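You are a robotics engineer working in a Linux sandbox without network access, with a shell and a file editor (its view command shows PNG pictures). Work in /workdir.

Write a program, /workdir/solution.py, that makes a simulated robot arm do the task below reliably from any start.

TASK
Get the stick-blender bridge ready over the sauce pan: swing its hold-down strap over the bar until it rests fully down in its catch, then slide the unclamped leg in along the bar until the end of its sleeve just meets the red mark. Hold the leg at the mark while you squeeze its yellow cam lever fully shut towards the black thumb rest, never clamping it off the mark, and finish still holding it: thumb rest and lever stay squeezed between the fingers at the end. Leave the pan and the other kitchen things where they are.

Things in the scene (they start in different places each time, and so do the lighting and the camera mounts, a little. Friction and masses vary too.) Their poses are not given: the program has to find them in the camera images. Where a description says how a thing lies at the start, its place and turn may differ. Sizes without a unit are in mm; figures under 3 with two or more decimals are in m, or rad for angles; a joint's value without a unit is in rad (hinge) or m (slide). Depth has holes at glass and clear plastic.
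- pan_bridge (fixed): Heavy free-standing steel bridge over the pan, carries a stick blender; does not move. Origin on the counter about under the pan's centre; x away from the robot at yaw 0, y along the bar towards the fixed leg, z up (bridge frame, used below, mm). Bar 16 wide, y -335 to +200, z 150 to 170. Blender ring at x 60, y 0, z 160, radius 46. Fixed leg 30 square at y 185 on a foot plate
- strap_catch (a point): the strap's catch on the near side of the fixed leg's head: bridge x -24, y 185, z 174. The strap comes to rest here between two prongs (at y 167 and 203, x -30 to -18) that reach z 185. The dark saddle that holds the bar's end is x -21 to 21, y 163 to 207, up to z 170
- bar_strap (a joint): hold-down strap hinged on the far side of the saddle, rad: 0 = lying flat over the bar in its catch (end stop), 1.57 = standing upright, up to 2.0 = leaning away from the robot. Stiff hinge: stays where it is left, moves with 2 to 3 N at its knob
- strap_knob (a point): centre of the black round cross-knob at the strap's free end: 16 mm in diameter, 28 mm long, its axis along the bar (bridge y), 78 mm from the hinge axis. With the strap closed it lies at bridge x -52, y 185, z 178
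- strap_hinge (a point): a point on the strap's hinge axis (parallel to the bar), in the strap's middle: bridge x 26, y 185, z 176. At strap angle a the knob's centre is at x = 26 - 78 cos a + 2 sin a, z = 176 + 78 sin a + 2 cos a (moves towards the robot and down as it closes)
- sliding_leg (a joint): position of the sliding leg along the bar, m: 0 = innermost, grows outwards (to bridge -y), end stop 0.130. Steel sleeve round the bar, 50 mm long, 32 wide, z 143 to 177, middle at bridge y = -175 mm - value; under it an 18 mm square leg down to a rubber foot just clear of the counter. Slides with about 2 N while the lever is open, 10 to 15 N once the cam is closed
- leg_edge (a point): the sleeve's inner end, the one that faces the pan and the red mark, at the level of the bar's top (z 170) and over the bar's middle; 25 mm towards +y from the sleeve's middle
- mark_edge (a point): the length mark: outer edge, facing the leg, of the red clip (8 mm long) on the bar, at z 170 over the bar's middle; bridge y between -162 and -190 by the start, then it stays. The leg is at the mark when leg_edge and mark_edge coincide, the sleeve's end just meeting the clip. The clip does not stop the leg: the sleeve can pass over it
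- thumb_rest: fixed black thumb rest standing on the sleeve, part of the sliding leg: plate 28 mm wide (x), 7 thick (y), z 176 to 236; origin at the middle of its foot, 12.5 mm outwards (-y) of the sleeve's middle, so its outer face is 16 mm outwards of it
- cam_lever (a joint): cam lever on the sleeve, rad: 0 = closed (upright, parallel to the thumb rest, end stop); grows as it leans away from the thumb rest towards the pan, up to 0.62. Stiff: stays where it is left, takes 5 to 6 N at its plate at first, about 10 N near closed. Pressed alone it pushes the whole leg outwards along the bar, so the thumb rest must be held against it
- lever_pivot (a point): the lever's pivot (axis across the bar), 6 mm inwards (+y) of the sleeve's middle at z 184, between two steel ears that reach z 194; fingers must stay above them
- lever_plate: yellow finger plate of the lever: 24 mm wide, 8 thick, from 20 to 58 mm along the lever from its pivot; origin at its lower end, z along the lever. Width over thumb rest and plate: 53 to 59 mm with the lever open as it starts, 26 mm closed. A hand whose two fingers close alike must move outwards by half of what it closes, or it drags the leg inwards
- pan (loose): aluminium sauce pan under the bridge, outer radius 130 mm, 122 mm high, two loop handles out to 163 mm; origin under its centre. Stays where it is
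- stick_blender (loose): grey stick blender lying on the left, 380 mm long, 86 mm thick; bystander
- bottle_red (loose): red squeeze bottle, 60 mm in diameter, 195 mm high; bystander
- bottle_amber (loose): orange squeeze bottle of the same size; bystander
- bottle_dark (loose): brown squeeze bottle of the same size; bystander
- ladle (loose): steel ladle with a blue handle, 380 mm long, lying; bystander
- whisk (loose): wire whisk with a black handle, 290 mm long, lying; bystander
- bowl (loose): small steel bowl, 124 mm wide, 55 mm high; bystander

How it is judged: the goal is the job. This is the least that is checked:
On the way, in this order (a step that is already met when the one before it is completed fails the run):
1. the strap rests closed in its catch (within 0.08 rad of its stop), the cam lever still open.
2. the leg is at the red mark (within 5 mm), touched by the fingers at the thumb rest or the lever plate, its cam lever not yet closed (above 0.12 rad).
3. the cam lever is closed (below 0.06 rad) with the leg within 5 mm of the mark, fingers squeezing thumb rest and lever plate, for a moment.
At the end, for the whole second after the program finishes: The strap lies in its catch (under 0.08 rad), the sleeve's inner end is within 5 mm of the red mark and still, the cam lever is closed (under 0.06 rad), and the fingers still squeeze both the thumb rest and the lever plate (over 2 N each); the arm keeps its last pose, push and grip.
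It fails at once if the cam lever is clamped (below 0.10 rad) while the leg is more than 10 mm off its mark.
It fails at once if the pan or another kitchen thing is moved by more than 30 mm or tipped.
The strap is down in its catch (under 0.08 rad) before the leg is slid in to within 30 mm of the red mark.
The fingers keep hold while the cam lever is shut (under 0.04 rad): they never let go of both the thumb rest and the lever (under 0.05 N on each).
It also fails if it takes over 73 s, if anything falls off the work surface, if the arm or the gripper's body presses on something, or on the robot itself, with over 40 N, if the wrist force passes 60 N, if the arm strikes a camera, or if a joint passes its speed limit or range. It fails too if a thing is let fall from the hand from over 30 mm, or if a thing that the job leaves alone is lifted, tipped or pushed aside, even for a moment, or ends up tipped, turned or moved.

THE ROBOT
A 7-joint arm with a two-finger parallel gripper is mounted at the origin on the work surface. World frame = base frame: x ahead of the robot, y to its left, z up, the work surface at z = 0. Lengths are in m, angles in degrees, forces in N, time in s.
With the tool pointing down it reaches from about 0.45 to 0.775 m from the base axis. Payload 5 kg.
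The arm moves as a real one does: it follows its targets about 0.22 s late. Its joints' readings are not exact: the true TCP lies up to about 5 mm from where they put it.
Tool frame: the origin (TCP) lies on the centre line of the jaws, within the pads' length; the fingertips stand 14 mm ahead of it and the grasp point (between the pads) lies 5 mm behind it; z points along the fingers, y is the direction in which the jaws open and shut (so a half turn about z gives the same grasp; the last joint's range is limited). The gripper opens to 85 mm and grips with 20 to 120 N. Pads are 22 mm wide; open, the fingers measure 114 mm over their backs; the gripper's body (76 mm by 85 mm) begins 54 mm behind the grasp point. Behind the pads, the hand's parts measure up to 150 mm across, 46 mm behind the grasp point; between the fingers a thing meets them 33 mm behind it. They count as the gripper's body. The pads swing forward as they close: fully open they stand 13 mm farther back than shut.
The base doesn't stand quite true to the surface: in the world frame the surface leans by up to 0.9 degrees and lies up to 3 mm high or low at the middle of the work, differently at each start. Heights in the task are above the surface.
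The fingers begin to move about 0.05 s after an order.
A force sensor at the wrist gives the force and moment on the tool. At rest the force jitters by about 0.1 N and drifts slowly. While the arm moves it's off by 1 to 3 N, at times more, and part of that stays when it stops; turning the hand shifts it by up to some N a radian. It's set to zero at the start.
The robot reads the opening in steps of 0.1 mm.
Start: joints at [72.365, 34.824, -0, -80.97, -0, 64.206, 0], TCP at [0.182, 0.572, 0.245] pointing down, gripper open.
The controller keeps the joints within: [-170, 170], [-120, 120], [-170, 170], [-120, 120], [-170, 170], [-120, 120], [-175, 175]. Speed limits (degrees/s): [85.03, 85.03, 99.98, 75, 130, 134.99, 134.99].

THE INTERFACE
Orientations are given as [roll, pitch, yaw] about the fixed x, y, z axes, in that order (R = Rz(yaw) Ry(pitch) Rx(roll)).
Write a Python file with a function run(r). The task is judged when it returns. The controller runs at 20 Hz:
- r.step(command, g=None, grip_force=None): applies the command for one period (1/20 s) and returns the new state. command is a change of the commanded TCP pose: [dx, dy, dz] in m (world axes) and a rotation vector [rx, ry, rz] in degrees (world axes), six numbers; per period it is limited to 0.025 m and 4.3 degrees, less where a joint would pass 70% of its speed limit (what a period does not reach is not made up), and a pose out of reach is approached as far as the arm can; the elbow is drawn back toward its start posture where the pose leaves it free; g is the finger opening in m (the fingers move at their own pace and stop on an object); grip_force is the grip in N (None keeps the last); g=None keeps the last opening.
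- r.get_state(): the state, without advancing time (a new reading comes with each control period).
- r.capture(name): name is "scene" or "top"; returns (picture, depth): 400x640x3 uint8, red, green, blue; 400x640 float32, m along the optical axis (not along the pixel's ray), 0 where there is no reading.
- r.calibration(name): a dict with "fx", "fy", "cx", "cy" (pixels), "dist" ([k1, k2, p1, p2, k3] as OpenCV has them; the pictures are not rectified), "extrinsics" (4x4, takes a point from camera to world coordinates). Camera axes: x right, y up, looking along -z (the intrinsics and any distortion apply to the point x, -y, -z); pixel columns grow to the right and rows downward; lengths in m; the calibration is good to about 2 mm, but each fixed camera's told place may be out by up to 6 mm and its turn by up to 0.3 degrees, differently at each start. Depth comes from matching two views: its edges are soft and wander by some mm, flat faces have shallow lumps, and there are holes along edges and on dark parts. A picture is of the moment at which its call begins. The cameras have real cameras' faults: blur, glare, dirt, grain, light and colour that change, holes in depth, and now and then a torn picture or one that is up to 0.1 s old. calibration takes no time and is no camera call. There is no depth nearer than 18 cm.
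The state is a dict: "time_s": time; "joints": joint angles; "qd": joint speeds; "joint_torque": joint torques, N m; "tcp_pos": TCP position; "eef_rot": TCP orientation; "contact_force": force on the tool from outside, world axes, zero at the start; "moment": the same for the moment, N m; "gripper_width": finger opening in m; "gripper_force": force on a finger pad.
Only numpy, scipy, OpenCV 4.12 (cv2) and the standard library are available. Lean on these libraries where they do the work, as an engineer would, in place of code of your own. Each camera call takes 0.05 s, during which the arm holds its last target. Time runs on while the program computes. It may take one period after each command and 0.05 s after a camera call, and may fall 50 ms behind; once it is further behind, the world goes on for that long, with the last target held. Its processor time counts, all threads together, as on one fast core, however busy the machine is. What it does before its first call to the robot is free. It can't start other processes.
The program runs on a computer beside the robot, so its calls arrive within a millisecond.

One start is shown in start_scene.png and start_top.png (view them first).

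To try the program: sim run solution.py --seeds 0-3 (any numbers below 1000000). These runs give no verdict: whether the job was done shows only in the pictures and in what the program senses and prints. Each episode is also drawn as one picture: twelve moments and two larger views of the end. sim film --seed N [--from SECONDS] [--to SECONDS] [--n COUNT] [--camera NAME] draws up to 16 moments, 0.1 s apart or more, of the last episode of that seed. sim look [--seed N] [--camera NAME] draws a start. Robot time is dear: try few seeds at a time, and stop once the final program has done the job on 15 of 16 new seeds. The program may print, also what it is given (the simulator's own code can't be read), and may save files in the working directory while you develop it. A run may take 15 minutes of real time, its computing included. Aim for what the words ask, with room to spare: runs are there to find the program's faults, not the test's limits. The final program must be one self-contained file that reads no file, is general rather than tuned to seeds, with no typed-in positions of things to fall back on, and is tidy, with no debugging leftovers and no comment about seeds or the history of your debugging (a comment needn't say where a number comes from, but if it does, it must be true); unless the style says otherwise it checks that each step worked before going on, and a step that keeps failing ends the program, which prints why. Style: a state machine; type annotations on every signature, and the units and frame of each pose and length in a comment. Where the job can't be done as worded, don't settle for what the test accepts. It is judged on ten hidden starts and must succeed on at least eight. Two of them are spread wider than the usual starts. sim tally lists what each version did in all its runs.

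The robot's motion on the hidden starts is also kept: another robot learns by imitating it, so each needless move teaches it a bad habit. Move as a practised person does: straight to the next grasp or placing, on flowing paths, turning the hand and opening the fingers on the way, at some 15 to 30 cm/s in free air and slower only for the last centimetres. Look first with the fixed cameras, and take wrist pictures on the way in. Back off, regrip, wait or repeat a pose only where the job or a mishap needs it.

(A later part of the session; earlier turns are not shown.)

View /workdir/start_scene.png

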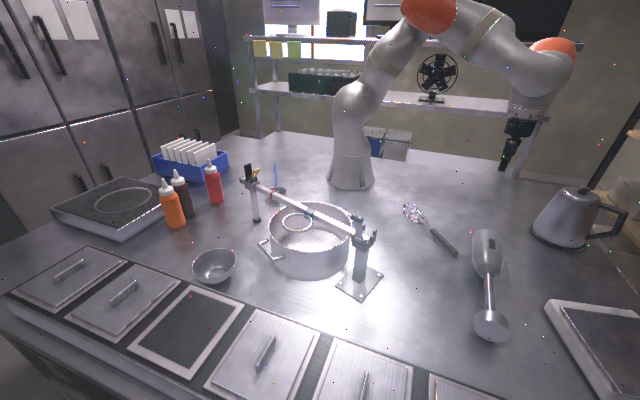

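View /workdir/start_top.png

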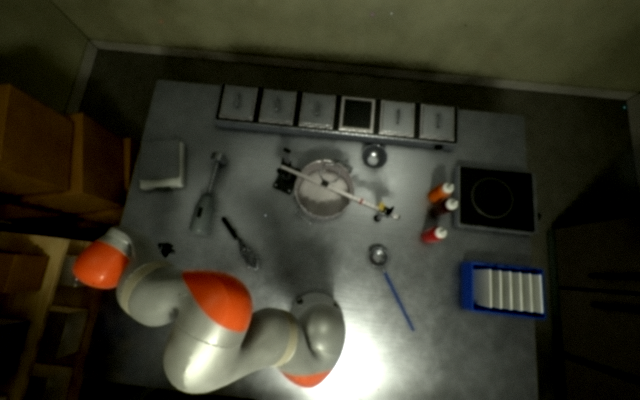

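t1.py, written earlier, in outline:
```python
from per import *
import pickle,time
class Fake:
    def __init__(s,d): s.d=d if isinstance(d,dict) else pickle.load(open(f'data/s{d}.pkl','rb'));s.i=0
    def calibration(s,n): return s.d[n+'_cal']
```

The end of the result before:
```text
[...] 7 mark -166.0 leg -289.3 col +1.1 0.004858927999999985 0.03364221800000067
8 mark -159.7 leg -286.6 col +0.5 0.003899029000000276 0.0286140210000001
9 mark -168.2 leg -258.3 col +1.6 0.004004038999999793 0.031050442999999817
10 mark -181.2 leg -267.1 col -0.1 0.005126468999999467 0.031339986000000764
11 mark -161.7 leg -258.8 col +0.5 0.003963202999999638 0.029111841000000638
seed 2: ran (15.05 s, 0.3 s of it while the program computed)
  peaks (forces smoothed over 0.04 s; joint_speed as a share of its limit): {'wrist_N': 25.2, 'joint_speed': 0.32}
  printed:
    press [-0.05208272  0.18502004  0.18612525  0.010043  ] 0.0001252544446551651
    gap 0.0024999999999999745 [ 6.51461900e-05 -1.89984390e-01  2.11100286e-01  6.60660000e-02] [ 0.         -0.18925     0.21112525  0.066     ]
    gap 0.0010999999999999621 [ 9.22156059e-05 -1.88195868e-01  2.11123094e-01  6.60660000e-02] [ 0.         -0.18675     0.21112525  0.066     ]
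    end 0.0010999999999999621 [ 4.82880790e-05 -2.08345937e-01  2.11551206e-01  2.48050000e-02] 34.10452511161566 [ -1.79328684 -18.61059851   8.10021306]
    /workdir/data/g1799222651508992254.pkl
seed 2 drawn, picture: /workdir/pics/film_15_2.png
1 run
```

View /workdir/pics/film_15_2.png

```bash
cd /workdir; cat > lg.py <<'E'
from t1 import *
import sys
def loadrun(n):
    L=pickle.load(open(f'data/{n}.pkl','rb'))
    d=dict(L);d['scene']=[o for n,s,o in L['caps'] if n=='scene'][:5];d['top']=[o for n,s,o in L['caps'] if n=='top'][:3]
    r=Fake(d);c=Camera(r,'scene');im,D=c.look(5);b=find_bridge(c.cloud(D));t=Camera(r,'top');tb=find_bridge(t.cloud(t.look(3)[1]))
    f=Frame(Rotation.from_matrix([b.frame.rot,tb.frame.rot]).mean().as_matrix(),(b.frame.origin+tb.frame.origin)/2+[0,0,.002])
    return L,c,b,f,im
if __name__=='__main__':
    L,c,b,f,im=loadrun(sys.argv[1]);t0,t1=float(sys.argv[2]),float(sys.argv[3]);k=int(sys.argv[4]) if len(sys.argv)>4 else 1
    np.set_printoptions(precision=1,suppress=True,floatmode='fixed',linewidth=200)
    p=L['caps'][0][1]['tcp_pos'].copy()
    for i,(cm,g,s) in enumerate(L['steps']):
        p=p+cm[:3]
        if t0<=s['time_s']<=t1 and i%k==0: print('%.2f'%s['time_s'],f.to_local(s['tcp_pos'])*1e3,'e',(p-s['tcp_pos'])@f.rot*1e3,'g %.1f w %.1f gf %.1f'%(g*1e3,s['gripper_width']*1e3,s['gripper_force']),'F',s['contact_force']@f.rot)
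E
python3 lg.py a2 0 16
```

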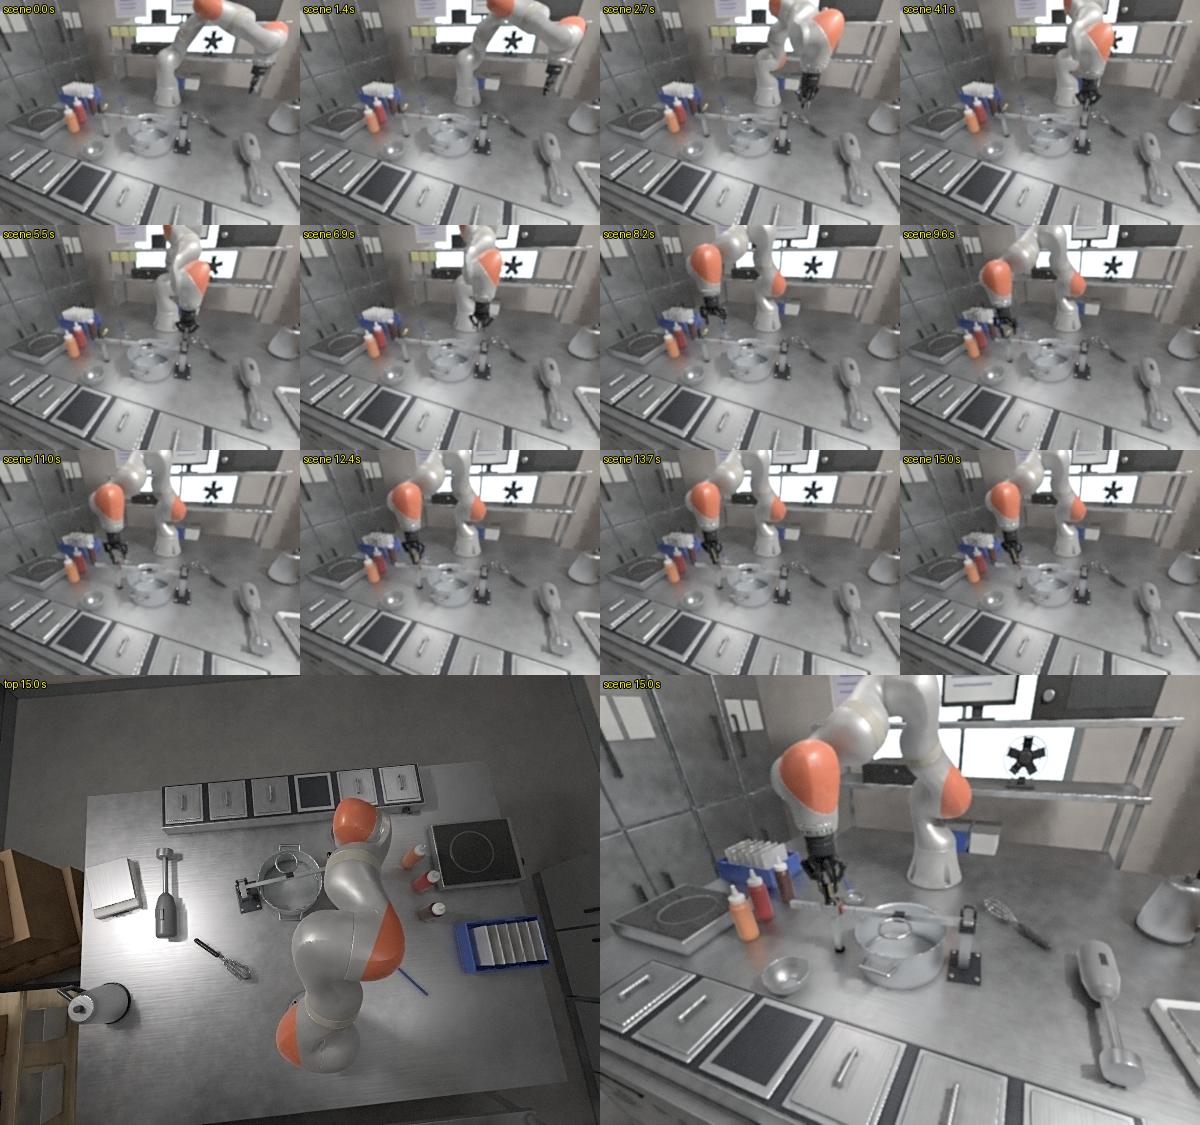

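```text
0.69 [-303.3  569.4  239.6] e [ 0.8 -0.6  0.3] g 85.2 w 85.4 gf 0.0 F [ 0.1  0.1 -0.1]
0.74 [-303.3  569.3  239.6] e [ 2.3 -1.7  0.9] g 85.2 w 85.2 gf 0.0 F [-0.1  0.2 -0.0]
0.79 [-303.0  569.2  239.7] e [ 5.1 -3.6  2.0] g 85.2 w 85.2 gf 0.0 F [-0.4  0.0  0.0]
0.84 [-302.4  568.7  239.9] e [ 8.6 -6.2  3.3] g 85.2 w 85.2 gf 0.0 F [-0.5  0.4 -0.1]
0.89 [-301.1  567.7  240.4] e [12.6 -9.1  4.8] g 84.6 w 85.2 gf 0.0 F [-0.5  0.1  0.1]
0.94 [-299.0  566.2  241.2] e [ 16.9 -12.4   6.3] g 83.6 w 84.7 gf 0.0 F [-1.1  0.5 -0.2]
0.99 [-295.8  563.9  242.4] e [ 21.5 -15.8   7.8] g 82.3 w 83.7 gf 0.0 F [-0.7  0.7 -0.0]
1.04 [-291.6  560.9  244.0] e [ 26.1 -19.5   9.2] g 80.5 w 82.3 gf 0.0 F [-1.1  0.4  0.2]
1.09 [-286.3  557.1  245.9] e [ 30.7 -23.3  10.4] g 78.4 w 80.6 gf 0.0 F [-0.9  0.3 -0.0]
1.14 [-279.9  552.4  248.1] e [ 35.1 -27.0  11.4] g 75.9 w 78.4 gf 0.0 F [-1.3  0.2  0.4]
1.19 [-272.4  546.8  250.6] e [ 38.4 -30.0  11.9] g 73.0 w 76.0 gf 0.0 F [-1.7  0.0  0.3]
1.24 [-263.8  540.4  253.3] e [ 40.5 -32.3  11.9] g 69.8 w 73.1 gf 0.0 F [-0.6  0.8 -0.1]
1.29 [-254.4  533.4  256.2] e [ 41.9 -34.0  11.7] g 66.4 w 69.9 gf 0.0 F [-0.1 -0.7  0.1]
1.34 [-244.5  525.7  259.0] e [ 42.6 -35.3  11.2] g 63.0 w 66.5 gf 0.0 F [-0.3 -0.3 -1.0]
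1.39 [-234.3  517.7  261.8] e [ 43.0 -36.2  10.6] g 59.7 w 63.2 gf 0.0 F [-0.1 -0.5 -0.9]
1.44 [-224.0  509.4  264.5] e [ 43.1 -37.0  10.0] g 56.4 w 59.9 gf 0.0 F [-0.2  0.3 -0.7]
1.49 [-213.5  500.9  267.0] e [ 43.1 -37.7   9.3] g 53.3 w 56.6 gf 0.0 F [ 0.6 -0.3 -0.5]
1.54 [-203.0  492.2  269.4] e [ 43.0 -38.2   8.6] g 50.2 w 53.5 gf 0.0 F [-0.1  0.5 -0.9]
1.59 [-192.5  483.3  271.6] e [ 42.8 -38.7   7.9] g 47.2 w 50.3 gf 0.0 F [ 0.3  1.1 -0.0]
1.64 [-182.0  474.3  273.6] e [ 42.6 -39.2   7.2] g 44.2 w 47.3 gf 0.0 F [ 0.5 -0.3 -0.3]
1.69 [-171.6  465.2  275.5] e [ 42.3 -39.6   6.6] g 41.4 w 44.4 gf 0.0 F [ 0.1 -0.4 -0.5]
1.74 [-161.2  456.0  277.2] e [ 42.1 -40.0   6.0] g 38.7 w 41.5 gf 0.0 F [-0.4 -0.6 -0.1]
1.79 [-150.9  446.7  278.8] e [ 41.8 -40.4   5.4] g 36.0 w 38.8 gf 0.0 F [-0.3 -0.1 -0.3]
1.84 [-140.7  437.2  280.2] e [ 41.5 -40.8   4.8] g 33.5 w 36.2 gf 0.0 F [ 0.9 -0.1 -0.3]
1.89 [-130.5  427.7  281.5] e [ 41.2 -41.1   4.3] g 31.1 w 33.6 gf 0.0 F [-0.2 -0.0  1.0]
1.94 [-120.4  418.1  282.6] e [ 40.9 -41.5   3.8] g 28.8 w 31.2 gf 0.0 F [-1.1  0.1 -0.1]
1.99 [-110.4  408.4  283.6] e [ 40.6 -41.9   3.3] g 26.6 w 28.9 gf 0.0 F [-0.9  0.6 -0.5]
2.04 [-100.5  398.7  284.5] e [ 40.3 -42.2   2.9] g 24.5 w 26.6 gf 0.0 F [-0.1 -0.4  0.2]
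2.09 [-90.6 388.8 285.3] e [ 39.9 -42.5   2.5] g 22.5 w 24.6 gf 0.0 F [ 0.3 -0.1 -0.1]
2.14 [-80.8 378.9 286.0] e [ 39.6 -42.9   2.1] g 20.7 w 22.6 gf 0.0 F [-0.2 -0.2  0.2]
2.19 [-71.1 368.9 286.6] e [ 39.3 -43.2   1.8] g 19.0 w 20.8 gf 0.0 F [-0.1  0.8  0.2]
2.24 [-61.4 358.8 287.1] e [ 39.0 -43.5   1.5] g 17.5 w 19.1 gf 0.0 F [-0.6  0.4  0.2]
2.29 [-51.9 348.6 287.5] e [ 38.7 -43.8   1.2] g 16.0 w 17.5 gf 0.0 F [ 0.8  0.0 -0.5]
2.34 [-42.4 338.4 287.9] e [ 38.3 -44.1   0.9] g 14.7 w 16.1 gf 0.0 F [ 0.0 -0.1 -0.1]
2.39 [-32.9 328.0 288.2] e [ 38.0 -44.4   0.7] g 13.6 w 14.8 gf 0.0 F [-0.7  0.2  0.0]
2.44 [-23.6 317.7 288.4] e [ 37.4 -44.4   0.5] g 12.6 w 13.7 gf 0.0 F [-0.9 -0.2 -0.2]
2.49 [-14.3 307.2 288.6] e [ 36.0 -43.2   0.4] g 11.8 w 12.6 gf 0.0 F [-0.4 -0.1 -0.0]
2.54 [ -5.3 296.8 288.7] e [ 33.7 -41.0   0.2] g 11.1 w 11.9 gf 0.0 F [ 0.2 -0.4  0.4]
2.59 [  3.4 286.7 288.8] e [ 30.8 -37.9   0.1] g 10.6 w 11.1 gf 0.0 F [ 0.5 -0.3  0.3]
2.64 [ 11.5 277.0 288.9] e [ 27.5 -34.2  -0.1] g 10.3 w 10.6 gf 0.0 F [ 0.3 -1.0 -0.4]
2.69 [ 18.9 268.1 288.9] e [ 25.4 -31.1  -1.5] g 10.1 w 10.3 gf 0.0 F [ 0.1 -1.0 -0.3]
2.74 [ 25.6 260.1 288.8] e [ 25.0 -29.5  -4.5] g 10.0 w 10.0 gf 0.0 F [ 0.8 -0.2 -0.5]
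2.79 [ 31.8 252.7 288.4] e [ 24.9 -28.7  -8.4] g 10.0 w 10.0 gf 0.0 F [-0.1 -0.6 -0.6]
2.84 [ 37.9 245.7 287.2] e [ 24.3 -28.4 -12.3] g 10.0 w 10.0 gf 0.0 F [-0.2 -0.4 -0.1]
2.89 [ 43.9 238.9 285.1] e [ 22.4 -28.1 -15.4] g 10.0 w 10.0 gf 0.0 F [-0.8  0.3  0.3]
2.94 [ 49.7 232.2 282.1] e [ 18.8 -27.4 -16.9] g 10.0 w 10.0 gf 0.0 F [ 0.0 -0.0  0.5]
2.99 [ 55.0 225.6 278.5] e [ 14.1 -26.0 -16.8] g 10.0 w 10.0 gf 0.0 F [ 0.9 -0.8  0.5]
3.04 [ 59.4 219.1 274.5] e [  8.8 -24.9 -16.4] g 10.0 w 10.0 gf 0.0 F [ 1.1 -1.0  0.4]
3.09 [ 62.7 212.9 270.4] e [  4.2 -23.1 -15.2] g 10.0 w 10.0 gf 0.0 F [ 1.1 -0.1 -0.1]
3.14 [ 64.7 207.0 266.4] e [  0.6 -20.3 -13.4] g 10.0 w 10.0 gf 0.0 F [ 0.7 -1.0 -0.2]
3.19 [ 65.7 201.5 262.9] e [ -2.2 -16.4 -10.9] g 10.0 w 10.0 gf 0.0 F [ 0.3 -0.9 -0.3]
3.24 [ 65.8 196.8 259.7] e [ -5.4 -11.7  -7.7] g 10.0 w 10.0 gf 0.0 F [ 0.5 -1.6 -0.7]
3.29 [ 65.2 192.9 257.2] e [-9.0 -7.9 -5.0] g 10.0 w 10.0 gf 0.0 F [ 0.8 -1.6 -0.9]
3.34 [ 63.8 190.1 255.4] e [-12.1  -5.1  -2.9] g 10.0 w 10.0 gf 0.0 F [ 1.3 -1.4 -0.1]
3.39 [ 61.6 188.3 254.2] e [-14.4  -3.2  -1.5] g 10.0 w 10.0 gf 0.0 F [ 0.6 -1.0 -0.2]
3.44 [ 58.6 187.2 253.5] e [-15.9  -2.1  -0.5] g 10.0 w 10.0 gf 0.0 F [ 0.1 -0.5  0.0]
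3.49 [ 55.2 186.4 253.2] e [-17.0  -1.3   0.1] g 10.0 w 10.0 gf 1.2 F [1.5 0.3 1.9]
3.54 [ 51.6 185.9 253.2] e [-17.9  -0.9   0.3] g 10.0 w 10.0 gf 1.2 F [3.4 0.5 2.5]
3.59 [ 47.5 185.6 253.3] e [-18.3  -0.6   0.5] g 10.0 w 10.0 gf 1.1 F [ 2.6 -0.3  2.6]
3.64 [ 43.3 185.4 253.4] e [-18.6  -0.4   0.6] g 10.0 w 10.0 gf 1.1 F [ 1.9 -0.8  2.7]
3.69 [ 39.0 185.3 253.6] e [-18.8  -0.3   0.7] g 10.0 w 10.0 gf 1.0 F [ 1.9 -1.1  2.0]
3.74 [ 34.6 185.2 253.7] e [-18.8  -0.1   0.8] g 10.0 w 10.0 gf 1.0 F [ 1.9 -1.8 -0.7]
3.79 [ 30.1 185.1 253.9] e [-18.9  -0.0   0.9] g 10.0 w 10.0 gf 1.1 F [ 1.9 -0.9 -2.1]
3.84 [ 25.7 185.1 254.1] e [-18.9  -0.0   0.9] g 10.0 w 10.0 gf 1.2 F [ 2.0 -0.6 -1.9]
3.89 [ 21.2 185.1 254.3] e [-18.9  -0.0   0.6] g 10.0 w 10.0 gf 1.3 F [ 2.6 -0.5 -2.6]
3.94 [ 16.8 185.0 254.5] e [-19.0  -0.0  -0.0] g 10.0 w 10.0 gf 1.5 F [ 3.5 -0.3 -2.9]
3.99 [ 12.3 185.1 254.6] e [-18.9  -0.1  -0.9] g 10.0 w 10.0 gf 1.7 F [ 3.6  0.3 -3.4]
4.04 [  7.9 185.1 254.6] e [-18.9  -0.1  -1.7] g 10.0 w 10.0 gf 1.9 F [ 4.5 -0.5 -3.8]
4.09 [  3.4 185.1 254.4] e [-18.8  -0.1  -2.7] g 10.0 w 10.0 gf 1.5 F [ 3.4 -0.5 -2.1]
4.14 [ -1.1 185.1 254.0] e [-18.6  -0.1  -3.7] g 10.0 w 10.0 gf 0.9 F [ 1.3 -0.2 -0.3]
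4.19 [ -5.5 185.1 253.4] e [-18.0  -0.1  -5.3] g 10.0 w 10.0 gf 0.8 F [1.8 0.3 0.4]
4.24 [ -9.8 185.1 252.5] e [-17.2  -0.1  -7.2] g 10.0 w 10.0 gf 0.7 F [ 1.7 -0.4  0.3]
4.29 [-14.1 185.1 251.2] e [-16.2  -0.1  -9.0] g 10.0 w 10.0 gf 0.8 F [2.1 0.1 0.2]
4.34 [-18.1 185.1 249.4] e [-15.2  -0.1 -10.6] g 10.0 w 10.0 gf 0.7 F [ 2.1 -0.2  0.8]
4.39 [-21.8 185.1 247.2] e [-14.4  -0.1 -11.7] g 10.0 w 10.0 gf 0.7 F [ 0.9 -0.4  0.9]
4.44 [-25.4 185.1 244.7] e [-13.6  -0.1 -12.7] g 10.0 w 10.0 gf 0.5 F [ 1.0 -0.2  1.1]
4.49 [-28.8 185.1 241.8] e [-12.8  -0.1 -13.6] g 10.0 w 10.0 gf 0.6 F [0.6 0.4 1.3]
4.54 [-32.0 185.1 238.8] e [-12.0  -0.1 -14.4] g 10.0 w 10.0 gf 0.5 F [ 0.5 -0.5  1.4]
4.59 [-35.0 185.1 235.5] e [-10.9  -0.1 -14.3] g 10.0 w 10.0 gf 0.5 F [ 0.8 -0.3  1.2]
4.64 [-37.7 185.1 232.1] e [ -9.5  -0.1 -13.1] g 10.0 w 10.0 gf 0.5 F [ 0.9 -0.6  1.6]
4.69 [-40.3 185.1 228.7] e [ -8.4  -0.1 -11.8] g 10.0 w 10.0 gf 0.5 F [ 0.7 -0.6  1.5]
4.74 [-42.5 185.1 225.6] e [ -7.5  -0.1 -10.8] g 10.0 w 10.0 gf 0.5 F [ 1.0 -0.4  1.0]
4.79 [-44.4 185.0 222.8] e [ -6.7  -0.0 -10.2] g 10.0 w 10.0 gf 0.5 F [ 1.3 -0.0  0.8]
4.84 [-46.2 185.0 220.2] e [-5.7  0.0 -9.9] g 10.0 w 10.0 gf 0.5 F [1.1 0.2 0.9]
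4.89 [-47.7 185.0 217.8] e [-4.3 -0.0 -8.9] g 10.0 w 10.0 gf 0.5 F [ 0.8 -0.8  1.1]
4.94 [-49.0 185.0 215.5] e [-3.0 -0.0 -7.2] g 10.0 w 10.0 gf 0.5 F [ 0.7 -0.5  0.9]
4.99 [-50.0 185.0 213.4] e [-2.0 -0.0 -5.5] g 10.0 w 10.0 gf 0.5 F [ 0.4 -0.2  0.2]
5.04 [-50.6 185.0 211.7] e [-1.4 -0.0 -4.3] g 10.0 w 10.0 gf 0.5 F [ 0.3 -0.1  0.5]
5.09 [-51.1 185.0 210.4] e [-0.9 -0.0 -3.4] g 10.0 w 10.0 gf 0.5 F [ 0.9 -0.3  0.4]
5.14 [-51.4 185.0 209.4] e [-0.6 -0.0 -2.8] g 10.0 w 10.0 gf 0.5 F [ 0.7 -0.4  1.0]
5.19 [-51.6 185.0 208.7] e [-0.4 -0.0 -2.4] g 10.0 w 10.0 gf 0.5 F [ 0.9 -0.2  0.9]
5.24 [-51.7 185.0 208.0] e [-0.3 -0.0 -2.1] g 10.0 w 10.0 gf 0.6 F [ 0.3 -0.1  1.1]
5.29 [-51.8 185.0 207.4] e [-0.2 -0.0 -2.0] g 10.0 w 10.0 gf 0.6 F [-0.1  0.1  1.2]
5.34 [-51.9 185.0 206.9] e [-0.1 -0.0 -1.9] g 10.0 w 10.0 gf 0.7 F [-0.7 -0.1  1.4]
5.39 [-51.9 185.0 206.5] e [-0.1 -0.0 -1.8] g 10.0 w 10.0 gf 0.7 F [-1.2  0.1  1.5]
5.44 [-52.0 185.0 206.0] e [-0.0 -0.0 -1.8] g 10.0 w 10.0 gf 0.8 F [-1.6  0.3  1.9]
5.49 [-52.1 185.0 205.6] e [ 0.0 -0.0 -1.7] g 10.0 w 10.0 gf 0.8 F [-2.0  0.2  1.8]
5.54 [-52.1 185.0 205.2] e [ 0.1 -0.0 -1.7] g 10.0 w 10.0 gf 0.8 F [-2.5  0.0  1.8]
5.59 [-52.1 185.0 204.7] e [ 0.1 -0.0 -1.7] g 10.0 w 10.0 gf 0.8 F [-2.3  0.2  1.7]
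5.64 [-52.1 185.0 204.3] e [ 0.1 -0.0 -1.7] g 10.0 w 10.0 gf 0.8 F [-2.0  0.1  1.9]
5.69 [-52.1 185.0 203.9] e [ 0.1 -0.0 -1.7] g 10.0 w 10.0 gf 0.8 F [-1.9 -0.0  1.8]
5.74 [-52.1 185.0 203.5] e [ 0.1 -0.0 -1.7] g 10.0 w 10.0 gf 0.8 F [-1.9 -0.2  1.9]
5.79 [-52.1 185.0 203.1] e [ 0.1 -0.0 -1.7] g 10.0 w 10.0 gf 0.8 F [-2.0 -0.1  1.7]
5.84 [-52.1 185.0 202.7] e [ 0.1 -0.0 -1.7] g 10.0 w 10.0 gf 0.8 F [-2.0 -0.2  2.0]
5.89 [-52.1 185.0 202.3] e [ 0.1 -0.0 -1.7] g 10.0 w 10.0 gf 0.8 F [-2.0 -0.4  2.0]
5.94 [-52.1 185.0 201.9] e [ 0.1 -0.0 -1.7] g 10.0 w 10.0 gf 0.8 F [-2.2 -0.1  1.8]
5.99 [-52.1 185.0 201.5] e [ 0.1 -0.0 -1.7] g 10.0 w 10.0 gf 0.8 F [-2.0 -0.1  1.8]
6.04 [-52.1 185.0 201.1] e [ 0.1 -0.0 -1.7] g 10.0 w 10.0 gf 0.8 F [-1.8  0.0  1.7]
6.09 [-52.1 185.0 200.7] e [ 0.1 -0.0 -1.7] g 10.0 w 10.0 gf 0.8 F [-2.1  0.0  1.7]
6.14 [-52.1 185.0 200.4] e [ 0.1 -0.0 -1.7] g 10.0 w 10.0 gf 2.9 F [-2.8 -0.2  5.8]
6.19 [-52.1 185.0 200.1] e [ 0.1 -0.0 -1.8] g 10.0 w 10.0 gf 6.5 F [-4.6 -0.6 13.2]
6.24 [-52.1 185.0 199.8] e [-0.0 -0.1  1.1] g 10.0 w 10.0 gf 9.8 F [-6.2 -1.2 19.8]
6.29 [-52.0 185.0 199.8] e [-0.0 -0.3  3.3] g 10.0 w 10.0 gf 11.0 F [-6.8 -1.3 22.0]
6.34 [-52.1 185.0 200.1] e [ 0.0 -0.6  6.6] g 10.0 w 10.0 gf 5.9 F [-4.7 -0.7 11.6]
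6.39 [-52.1 184.9 200.9] e [ 0.0 -1.3 11.0] g 10.0 w 10.0 gf 0.0 F [-0.1 -0.2 -1.3]
6.44 [-52.1 184.7 202.5] e [ 0.0 -2.5 15.8] g 10.0 w 10.0 gf 0.0 F [-0.2  0.0 -0.7]
6.49 [-52.1 184.4 205.3] e [ 0.1 -4.0 19.0] g 10.0 w 10.0 gf 0.0 F [-0.3 -0.2 -0.9]
6.54 [-52.1 183.8 209.1] e [ 0.2 -6.3 20.1] g 10.0 w 10.0 gf 0.0 F [ 0.4 -0.3 -0.6]
6.59 [-52.1 182.8 213.6] e [  1.0 -10.2  20.7] g 10.0 w 10.0 gf 0.0 F [-0.4  0.0 -0.5]
6.64 [-51.9 181.1 218.5] e [  2.4 -15.3  21.1] g 10.0 w 10.0 gf 0.0 F [-0.9  0.4 -0.5]
6.69 [-51.6 178.6 223.4] e [  4.1 -21.3  21.1] g 10.2 w 10.0 gf 0.0 F [-0.5  0.7 -0.9]
6.74 [-50.9 174.7 228.5] e [  6.1 -27.7  20.8] g 10.7 w 10.2 gf 0.0 F [ 0.2  0.9 -0.2]
6.79 [-49.8 169.5 233.5] e [  8.0 -34.4  20.2] g 11.7 w 10.6 gf 0.0 F [-0.0  1.4 -0.2]
6.84 [-48.1 162.7 238.5] e [  9.7 -40.6  19.2] g 13.0 w 11.6 gf 0.0 F [0.1 1.1 0.3]
6.89 [-46.0 154.4 243.3] e [ 10.9 -45.3  17.8] g 14.8 w 12.9 gf 0.0 F [-0.4  0.8  1.0]
6.94 [-43.4 144.7 247.8] e [ 11.5 -48.8  16.1] g 16.9 w 14.8 gf 0.0 F [-0.0  1.0  0.8]
6.99 [-40.6 133.8 252.0] e [ 11.5 -51.4  14.2] g 19.3 w 16.8 gf 0.0 F [-0.3 -0.2  0.4]
7.04 [-37.6 122.1 255.8] e [ 11.0 -53.3  12.1] g 21.8 w 19.2 gf 0.0 F [-0.1  1.0  0.2]
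7.09 [-34.6 109.8 259.1] e [ 10.0 -54.7  10.1] g 24.3 w 21.7 gf 0.0 F [-0.1  0.2  0.6]
7.14 [-31.8  97.1 262.0] e [  9.1 -55.7   8.4] g 26.8 w 24.2 gf 0.0 F [ 1.6 -0.1  0.9]
7.19 [-29.2  84.1 264.4] e [  8.3 -56.4   7.0] g 29.3 w 26.6 gf 0.0 F [ 0.4 -0.0  0.3]
7.24 [-26.7  70.8 266.4] e [  7.8 -56.8   5.9] g 31.9 w 29.2 gf 0.0 F [ 0.0 -0.5  0.8]
7.29 [-24.5  57.3 268.0] e [  7.4 -57.1   4.9] g 34.7 w 31.7 gf 0.0 F [-0.5 -0.7  0.8]
7.34 [-22.4  43.7 269.4] e [  7.0 -57.3   4.1] g 37.8 w 34.6 gf 0.0 F [-1.3  0.3  0.1]
7.39 [-20.4  30.1 270.6] e [  6.7 -57.5   3.4] g 41.1 w 37.6 gf 0.0 F [-0.7 -0.0 -0.2]
7.44 [-18.4  16.4 271.5] e [  6.4 -57.6   2.7] g 44.5 w 40.9 gf 0.0 F [-0.4 -0.9  0.3]
7.49 [-16.6   2.7 272.3] e [  6.2 -57.7   2.0] g 48.0 w 44.3 gf 0.0 F [ 0.2 -0.2  0.3]
7.54 [-14.8 -11.0 273.0] e [  5.9 -57.8   1.4] g 51.5 w 47.8 gf 0.0 F [-0.3  0.0  0.1]
7.59 [-13.0 -24.8 273.4] e [  5.6 -57.9   0.8] g 55.1 w 51.3 gf 0.0 F [ 0.3 -0.6  1.1]
7.64 [-11.4 -38.6 273.8] e [  5.2 -58.0   0.2] g 58.6 w 54.9 gf 0.0 F [ 0.0 -0.5  0.5]
7.69 [ -9.8 -52.4 273.9] e [  4.9 -58.0  -0.3] g 62.1 w 58.4 gf 0.0 F [-0.4 -0.4 -0.3]
7.74 [ -8.3 -66.2 273.9] e [  4.5 -58.1  -0.7] g 65.5 w 62.0 gf 0.0 F [-0.2 -0.4 -0.3]
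7.79 [ -6.9 -80.0 273.9] e [  4.1 -58.1  -1.1] g 68.8 w 65.3 gf 0.0 F [-0.6  0.3 -0.1]
7.84 [ -5.5 -93.9 273.8] e [  3.6 -58.2  -1.4] g 71.9 w 68.6 gf 0.0 F [-1.5 -1.5 -0.7]
7.89 [  -4.3 -107.7  273.5] e [  3.1 -58.2  -1.6] g 74.7 w 71.6 gf 0.0 F [-0.8 -1.1  0.4]
7.94 [  -3.2 -121.6  273.2] e [  2.5 -58.3  -1.6] g 77.3 w 74.5 gf 0.0 F [-0.9 -0.3  0.0]
7.99 [  -2.2 -135.5  272.9] e [  1.9 -58.0  -1.6] g 79.6 w 77.2 gf 0.0 F [-0.9  0.6  0.4]
8.04 [  -1.3 -149.4  272.5] e [  1.3 -56.4  -1.4] g 81.6 w 79.5 gf 0.0 F [-0.3  0.6  0.2]
8.09 [  -0.6 -163.1  272.2] e [  0.6 -53.3  -1.1] g 83.1 w 81.6 gf 0.0 F [-0.4 -0.2  1.2]
8.14 [  -0.1 -176.5  271.9] e [  0.1 -49.9  -1.3] g 84.2 w 83.1 gf 0.0 F [-0.2 -0.8  0.4]
8.19 [   0.2 -189.1  271.6] e [ -0.2 -47.2  -2.4] g 84.8 w 84.2 gf 0.0 F [ 0.4 -1.3  0.3]
8.24 [   0.4 -201.0  271.3] e [ -0.4 -45.0  -4.0] g 85.0 w 84.8 gf 0.0 F [-0.2 -0.4 -0.1]
8.29 [   0.5 -212.3  270.7] e [ -0.5 -42.6  -5.8] g 85.0 w 84.9 gf 0.0 F [-0.7 -0.2  0.1]
8.34 [   0.6 -223.0  269.7] e [ -0.6 -39.2  -7.4] g 85.0 w 84.9 gf 0.0 F [-0.4 -0.5  0.6]
8.39 [   0.6 -233.0  268.3] e [ -0.6 -34.7  -8.7] g 85.0 w 84.9 gf 0.0 F [ 0.4 -1.0 -0.2]
8.44 [   0.5 -242.3  266.6] e [ -0.5 -29.2  -9.8] g 85.0 w 84.9 gf 0.0 F [ 0.4 -1.9  0.0]
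8.49 [   0.4 -250.5  264.5] e [ -0.5 -22.8 -10.5] g 85.0 w 84.9 gf 0.0 F [ 0.2 -2.3 -0.2]
8.54 [   0.4 -257.3  262.2] e [ -0.4 -16.9 -12.1] g 85.0 w 84.9 gf 0.0 F [ 0.3 -1.4  0.0]
8.59 [   0.3 -262.7  259.6] e [ -0.3 -12.3 -14.9] g 85.0 w 84.9 gf 0.0 F [ 0.1 -1.6 -0.6]
8.64 [   0.2 -266.7  256.6] e [ -0.2  -8.9 -17.8] g 85.0 w 84.9 gf 0.0 F [ 0.3 -1.9  0.5]
8.69 [   0.2 -269.6  252.9] e [ -0.2  -6.4 -20.2] g 85.0 w 84.9 gf 0.0 F [-0.2 -1.2  0.3]
8.74 [   0.1 -271.7  248.6] e [ -0.2  -4.5 -21.5] g 85.0 w 84.9 gf 0.0 F [ 0.4 -0.8 -0.1]
8.79 [   0.1 -273.2  243.8] e [ -0.1  -3.0 -21.1] g 85.0 w 84.9 gf 0.0 F [-0.0 -1.0  0.9]
8.84 [   0.1 -274.3  238.7] e [ -0.1  -2.0 -19.9] g 85.0 w 84.9 gf 0.0 F [-0.7 -0.7  0.5]
8.89 [   0.1 -275.0  233.6] e [ -0.1  -1.2 -18.5] g 85.0 w 84.9 gf 0.0 F [-0.3 -0.5 -0.1]
8.94 [   0.1 -275.5  228.9] e [ -0.1  -0.8 -16.0] g 85.0 w 84.9 gf 0.0 F [-0.4 -0.3 -0.6]
8.99 [   0.0 -275.8  224.5] e [ -0.0  -0.5 -12.4] g 85.0 w 84.9 gf 0.0 F [-0.9 -0.3  0.1]
9.04 [   0.0 -276.0  220.8] e [-0.0  0.4 -8.6] g 84.8 w 84.9 gf 0.0 F [-0.4 -0.5 -0.6]
9.09 [  -0.0 -276.0  217.9] e [ 0.0  2.6 -5.5] g 84.8 w 84.8 gf 0.0 F [-0.4 -0.6 -0.7]
9.14 [  -0.1 -275.9  215.9] e [ 0.0  6.0 -3.2] g 84.8 w 84.8 gf 0.0 F [-0.2 -1.3 -0.8]
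9.19 [  -0.0 -275.1  214.6] e [ 0.0  9.1 -1.6] g 84.8 w 84.8 gf 0.0 F [-0.1 -1.1 -0.7]
9.24 [  -0.1 -273.6  213.8] e [ 0.1 11.5 -0.5] g 84.4 w 84.8 gf 0.0 F [-0.2 -0.9 -0.8]
9.29 [  -0.1 -271.4  213.5] e [ 0.1 13.2  0.2] g 83.6 w 84.3 gf 0.0 F [-0.1 -1.0 -0.3]
9.34 [  -0.0 -268.7  213.4] e [ 0.0 14.4  0.6] g 82.8 w 83.6 gf 0.8 F [ 0.3 -3.2  1.0]
9.39 [   0.0 -265.6  213.5] e [-0.0 15.3  0.8] g 81.9 w 82.8 gf 1.3 F [-0.5 -3.6  1.0]
9.44 [   0.0 -262.2  213.7] e [-0.0 15.8  0.9] g 81.0 w 81.9 gf 1.4 F [ 0.1 -3.5  0.6]
9.49 [   0.1 -258.6  213.9] e [-0.1 16.1  1.0] g 80.2 w 81.1 gf 1.4 F [-0.1 -3.5 -0.6]
9.54 [   0.1 -254.9  214.2] e [-0.1 16.3  1.1] g 79.3 w 80.2 gf 1.4 F [ 0.3 -3.7 -1.8]
9.59 [   0.1 -251.1  214.4] e [-0.1 16.4  1.1] g 78.5 w 79.4 gf 1.4 F [ 0.5 -3.6 -2.3]
9.64 [   0.1 -247.2  214.7] e [-0.1 16.4  1.1] g 77.6 w 78.5 gf 1.4 F [ 1.4 -4.0 -2.5]
9.69 [   0.1 -243.3  215.0] e [-0.1 16.5  1.1] g 76.8 w 77.7 gf 1.4 F [ 1.2 -3.7 -3.0]
9.74 [   0.1 -239.5  215.3] e [-0.1 16.5  1.1] g 75.9 w 76.8 gf 1.4 F [ 1.3 -3.5 -3.2]
9.79 [   0.1 -235.6  215.5] e [-0.1 16.5  1.1] g 75.1 w 76.0 gf 1.4 F [ 0.7 -3.5 -2.8]
9.84 [   0.1 -231.7  215.8] e [-0.1 16.5  1.1] g 74.2 w 75.1 gf 1.4 F [ 0.9 -3.4 -2.9]
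9.89 [   0.1 -227.8  216.1] e [-0.1 16.5  1.1] g 73.4 w 74.3 gf 1.4 F [ 0.9 -3.4 -3.3]
9.94 [   0.1 -223.9  216.4] e [-0.1 16.5  1.1] g 72.5 w 73.4 gf 1.4 F [ 0.7 -3.7 -3.1]
9.99 [   0.1 -220.0  216.6] e [-0.1 16.5  1.0] g 71.7 w 72.6 gf 1.4 F [ 0.8 -3.0 -2.3]
10.04 [   0.1 -216.0  216.9] e [-0.1 16.5  1.0] g 70.8 w 71.8 gf 1.4 F [ 0.9 -2.7 -2.3]
10.09 [   0.1 -212.1  217.2] e [-0.1 16.5  1.0] g 70.0 w 70.8 gf 1.4 F [ 1.4 -3.6 -2.6]
10.14 [   0.1 -208.2  217.4] e [-0.1 16.1  1.0] g 69.1 w 69.9 gf 1.4 F [ 1.1 -3.2 -3.0]
10.19 [   0.1 -204.3  217.7] e [-0.1 14.4  0.8] g 68.2 w 69.1 gf 1.3 F [ 0.7 -3.5 -2.8]
10.24 [   0.1 -200.6  217.9] e [-0.1 11.3  0.6] g 67.4 w 68.2 gf 1.3 F [ 0.6 -3.4 -2.4]
10.29 [   0.1 -197.3  218.1] e [-0.1  8.0  0.4] g 66.0 w 67.4 gf 1.2 F [ 1.2 -2.7 -2.6]
10.34 [   0.2 -194.7  218.4] e [-0.2  5.5  0.2] g 66.0 w 66.1 gf 1.1 F [ 0.6 -2.1  0.8]
10.39 [   0.2 -192.8  218.4] e [-0.2  3.6  0.1] g 66.0 w 66.1 gf 1.1 F [ 1.3 -1.8 -1.5]
10.44 [   0.1 -191.6  218.5] e [-0.2  2.3  0.1] g 66.0 w 66.1 gf 1.0 F [ 1.5 -2.2 -1.7]
10.49 [   0.1 -190.8  218.5] e [-0.1  1.5  0.1] g 66.0 w 66.1 gf 1.0 F [ 0.9 -2.3 -2.1]
10.54 [   0.1 -190.3  218.5] e [-0.1  1.0  0.1] g 66.0 w 66.1 gf 1.0 F [ 1.1 -2.3 -2.0]
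10.59 [   0.1 -190.0  218.5] e [-0.1  0.7  0.0] g 66.0 w 66.1 gf 1.0 F [ 1.0 -2.5 -1.8]
10.79 [   0.0 -189.5  218.5] e [-0.1  0.8  0.0] g 66.0 w 65.9 gf 1.0 F [ 1.0 -2.3 -1.8]
10.84 [   0.1 -189.4  218.5] e [-0.1  2.1  0.0] g 66.0 w 65.9 gf 1.0 F [ 1.1 -2.6 -2.1]
10.89 [   0.1 -189.2  218.5] e [-0.1  2.4  0.0] g 66.0 w 65.9 gf 1.0 F [ 1.3 -2.8 -1.9]
10.94 [   0.1 -188.7  218.5] e [-0.1  2.0  0.0] g 66.0 w 65.9 gf 1.1 F [ 1.4 -2.8 -2.1]
10.99 [   0.1 -188.3  218.5] e [-0.1  1.5  0.0] g 66.0 w 66.1 gf 3.9 F [ 2.0 -7.9 -3.0]
11.04 [   0.1 -188.2  218.5] e [-0.1  1.4  0.0] g 66.0 w 66.1 gf 5.2 F [  2.5 -10.9  -4.7]
11.24 [   0.1 -188.1  218.5] e [-0.1  0.9  0.3] g 65.1 w 66.1 gf 8.5 F [  3.3 -17.6  -6.7]
11.29 [   0.1 -188.4  218.7] e [-0.1  0.6  0.4] g 65.1 w 65.2 gf 9.8 F [  2.6 -20.3  -3.9]
11.34 [   0.1 -188.5  218.7] e [-0.1  0.1  0.7] g 65.1 w 65.2 gf 9.3 F [  2.6 -19.1  -5.6]
11.39 [   0.0 -188.6  218.8] e [-0.0 -0.4  0.9] g 65.1 w 65.1 gf 8.0 F [  3.3 -16.5  -8.3]
11.44 [   0.0 -188.7  218.8] e [-0.0 -1.0  1.1] g 63.9 w 65.1 gf 6.3 F [  4.2 -13.2 -11.6]
11.49 [   0.0 -189.2  219.1] e [-0.0 -1.0  1.1] g 62.7 w 64.0 gf 6.2 F [  3.9 -13.5 -10.8]
11.54 [   0.0 -189.8  219.4] e [-0.0 -1.0  1.1] g 61.5 w 62.8 gf 6.5 F [  3.8 -14.1 -10.0]
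11.59 [   0.0 -190.4  219.7] e [-0.0 -1.0  1.1] g 60.3 w 61.6 gf 6.7 F [  3.7 -14.1  -9.7]
11.64 [   0.0 -191.0  220.0] e [-0.0 -1.0  1.0] g 59.1 w 60.4 gf 6.8 F [  3.4 -14.0  -9.2]
11.69 [   0.0 -191.6  220.2] e [-0.0 -1.0  1.0] g 57.9 w 59.3 gf 6.8 F [  3.3 -14.7  -8.7]
11.74 [   0.0 -192.2  220.5] e [-0.0 -1.0  1.0] g 56.7 w 58.1 gf 6.8 F [  3.2 -14.4  -8.2]
11.79 [   0.0 -192.7  220.8] e [-0.0 -1.1  0.9] g 55.5 w 57.0 gf 12.1 F [  3.2 -13.2  -7.0]
11.84 [   0.0 -193.1  221.1] e [-0.0 -1.3  0.8] g 54.3 w 55.9 gf 22.0 F [  2.8 -12.0  -4.8]
11.89 [   0.0 -193.5  221.4] e [-0.0 -1.5  0.7] g 53.1 w 54.9 gf 33.0 F [  2.2 -10.3  -1.7]
11.94 [   0.0 -194.3  221.5] e [-0.0 -1.3  0.7] g 52.0 w 53.6 gf 20.3 F [  2.6 -12.3  -4.1]
11.99 [   0.0 -194.9  221.8] e [-0.0 -1.3  0.7] g 50.8 w 52.4 gf 18.5 F [  2.3 -12.4  -4.3]
12.04 [   0.0 -195.5  222.0] e [-0.0 -1.2  0.7] g 49.6 w 51.2 gf 17.0 F [  2.3 -12.7  -4.3]
12.09 [   0.0 -196.2  222.2] e [-0.0 -1.2  0.6] g 48.4 w 50.0 gf 15.9 F [  2.2 -12.6  -4.2]
12.14 [   0.0 -196.8  222.4] e [-0.0 -1.2  0.6] g 47.2 w 48.8 gf 15.0 F [  2.1 -12.4  -4.1]
12.19 [   0.0 -197.4  222.6] e [-0.0 -1.2  0.6] g 46.0 w 47.6 gf 14.4 F [  1.9 -12.5  -3.6]
12.24 [   0.0 -198.0  222.8] e [-0.0 -1.2  0.5] g 44.8 w 46.3 gf 14.2 F [  1.9 -12.6  -3.3]
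12.29 [   0.0 -198.6  222.9] e [-0.0 -1.2  0.5] g 43.6 w 45.1 gf 14.1 F [  1.7 -12.5  -2.8]
12.34 [   0.0 -199.2  223.1] e [-0.0 -1.2  0.4] g 42.4 w 43.9 gf 14.0 F [  1.5 -12.5  -2.2]
12.39 [   0.0 -199.8  223.3] e [-0.0 -1.2  0.4] g 41.2 w 42.7 gf 13.8 F [  1.2 -12.3  -1.4]
12.44 [   0.0 -200.4  223.5] e [-0.0 -1.2  0.3] g 40.0 w 41.6 gf 13.6 F [  1.2 -12.4  -1.0]
12.49 [   0.0 -201.0  223.6] e [-0.0 -1.2  0.3] g 38.9 w 40.4 gf 13.4 F [  0.9 -12.5  -0.6]
12.54 [   0.0 -201.6  223.8] e [-0.0 -1.2  0.3] g 37.7 w 39.2 gf 13.2 F [  0.7 -12.2  -0.0]
12.59 [   0.0 -202.2  223.9] e [-0.0 -1.2  0.2] g 36.5 w 38.0 gf 13.0 F [  0.4 -12.3   0.3]
12.64 [   0.0 -202.8  224.0] e [-0.0 -1.1  0.2] g 35.3 w 36.8 gf 12.8 F [  0.0 -12.2   1.3]
12.69 [   0.0 -203.4  224.2] e [-0.0 -1.1  0.1] g 34.1 w 35.6 gf 12.6 F [  0.1 -12.2   1.7]
12.74 [   0.0 -204.0  224.3] e [-0.0 -1.1  0.1] g 32.9 w 34.4 gf 12.3 F [  0.1 -11.9   1.9]
12.79 [   0.0 -204.6  224.4] e [-0.0 -1.1  0.1] g 31.7 w 33.3 gf 12.1 F [ -0.2 -11.9   2.2]
12.84 [   0.0 -205.2  224.5] e [-0.0 -1.1  0.0] g 30.5 w 32.1 gf 11.9 F [ -0.2 -11.8   2.9]
12.89 [   0.0 -205.8  224.6] e [-0.0 -1.0 -0.0] g 29.3 w 30.9 gf 11.7 F [ -0.5 -11.5   3.2]
12.94 [   0.0 -206.4  224.7] e [-0.0 -0.4 -0.1] g 26.0 w 29.6 gf 11.5 F [ -0.6 -12.2   3.6]
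12.99 [   0.0 -207.6  224.9] e [-0.0  0.8 -0.3] g 26.0 w 26.6 gf 16.3 F [ -0.5 -23.3   3.6]
13.04 [   0.0 -207.8  224.9] e [-0.0  1.0 -0.3] g 26.0 w 26.4 gf 14.9 F [ -0.9 -19.2   5.1]
13.09 [   0.0 -207.9  224.9] e [-0.0  1.1 -0.3] g 20.0 w 26.3 gf 13.9 F [ -1.1 -17.1   5.1]
13.14 [   0.0 -208.3  225.1] e [-0.0  1.5 -0.5] g 20.0 w 24.8 gf 34.3 F [ -1.4 -19.7   6.3]
13.19 [   0.0 -208.3  225.1] e [-0.0  1.5 -0.5] g 20.0 w 24.8 gf 34.5 F [ -1.7 -20.0   7.9]
13.24 [   0.0 -208.3  225.1] e [-0.0  1.5 -0.5] g 20.0 w 24.8 gf 34.4 F [ -1.9 -19.3   7.9]
13.29 [   0.0 -208.3  225.1] e [-0.0  1.5 -0.5] g 20.0 w 24.8 gf 34.2 F [ -1.7 -18.9   8.2]
13.34 [   0.0 -208.3  225.1] e [-0.0  1.5 -0.5] g 20.0 w 24.8 gf 34.2 F [ -1.8 -18.9   8.2]
13.39 [   0.0 -208.3  225.1] e [-0.0  1.5 -0.5] g 20.0 w 24.8 gf 34.1 F [ -1.8 -18.6   8.2]
13.44 [   0.0 -208.3  225.1] e [-0.0  1.5 -0.5] g 20.0 w 24.8 gf 34.1 F [ -1.8 -18.6   8.1]
```

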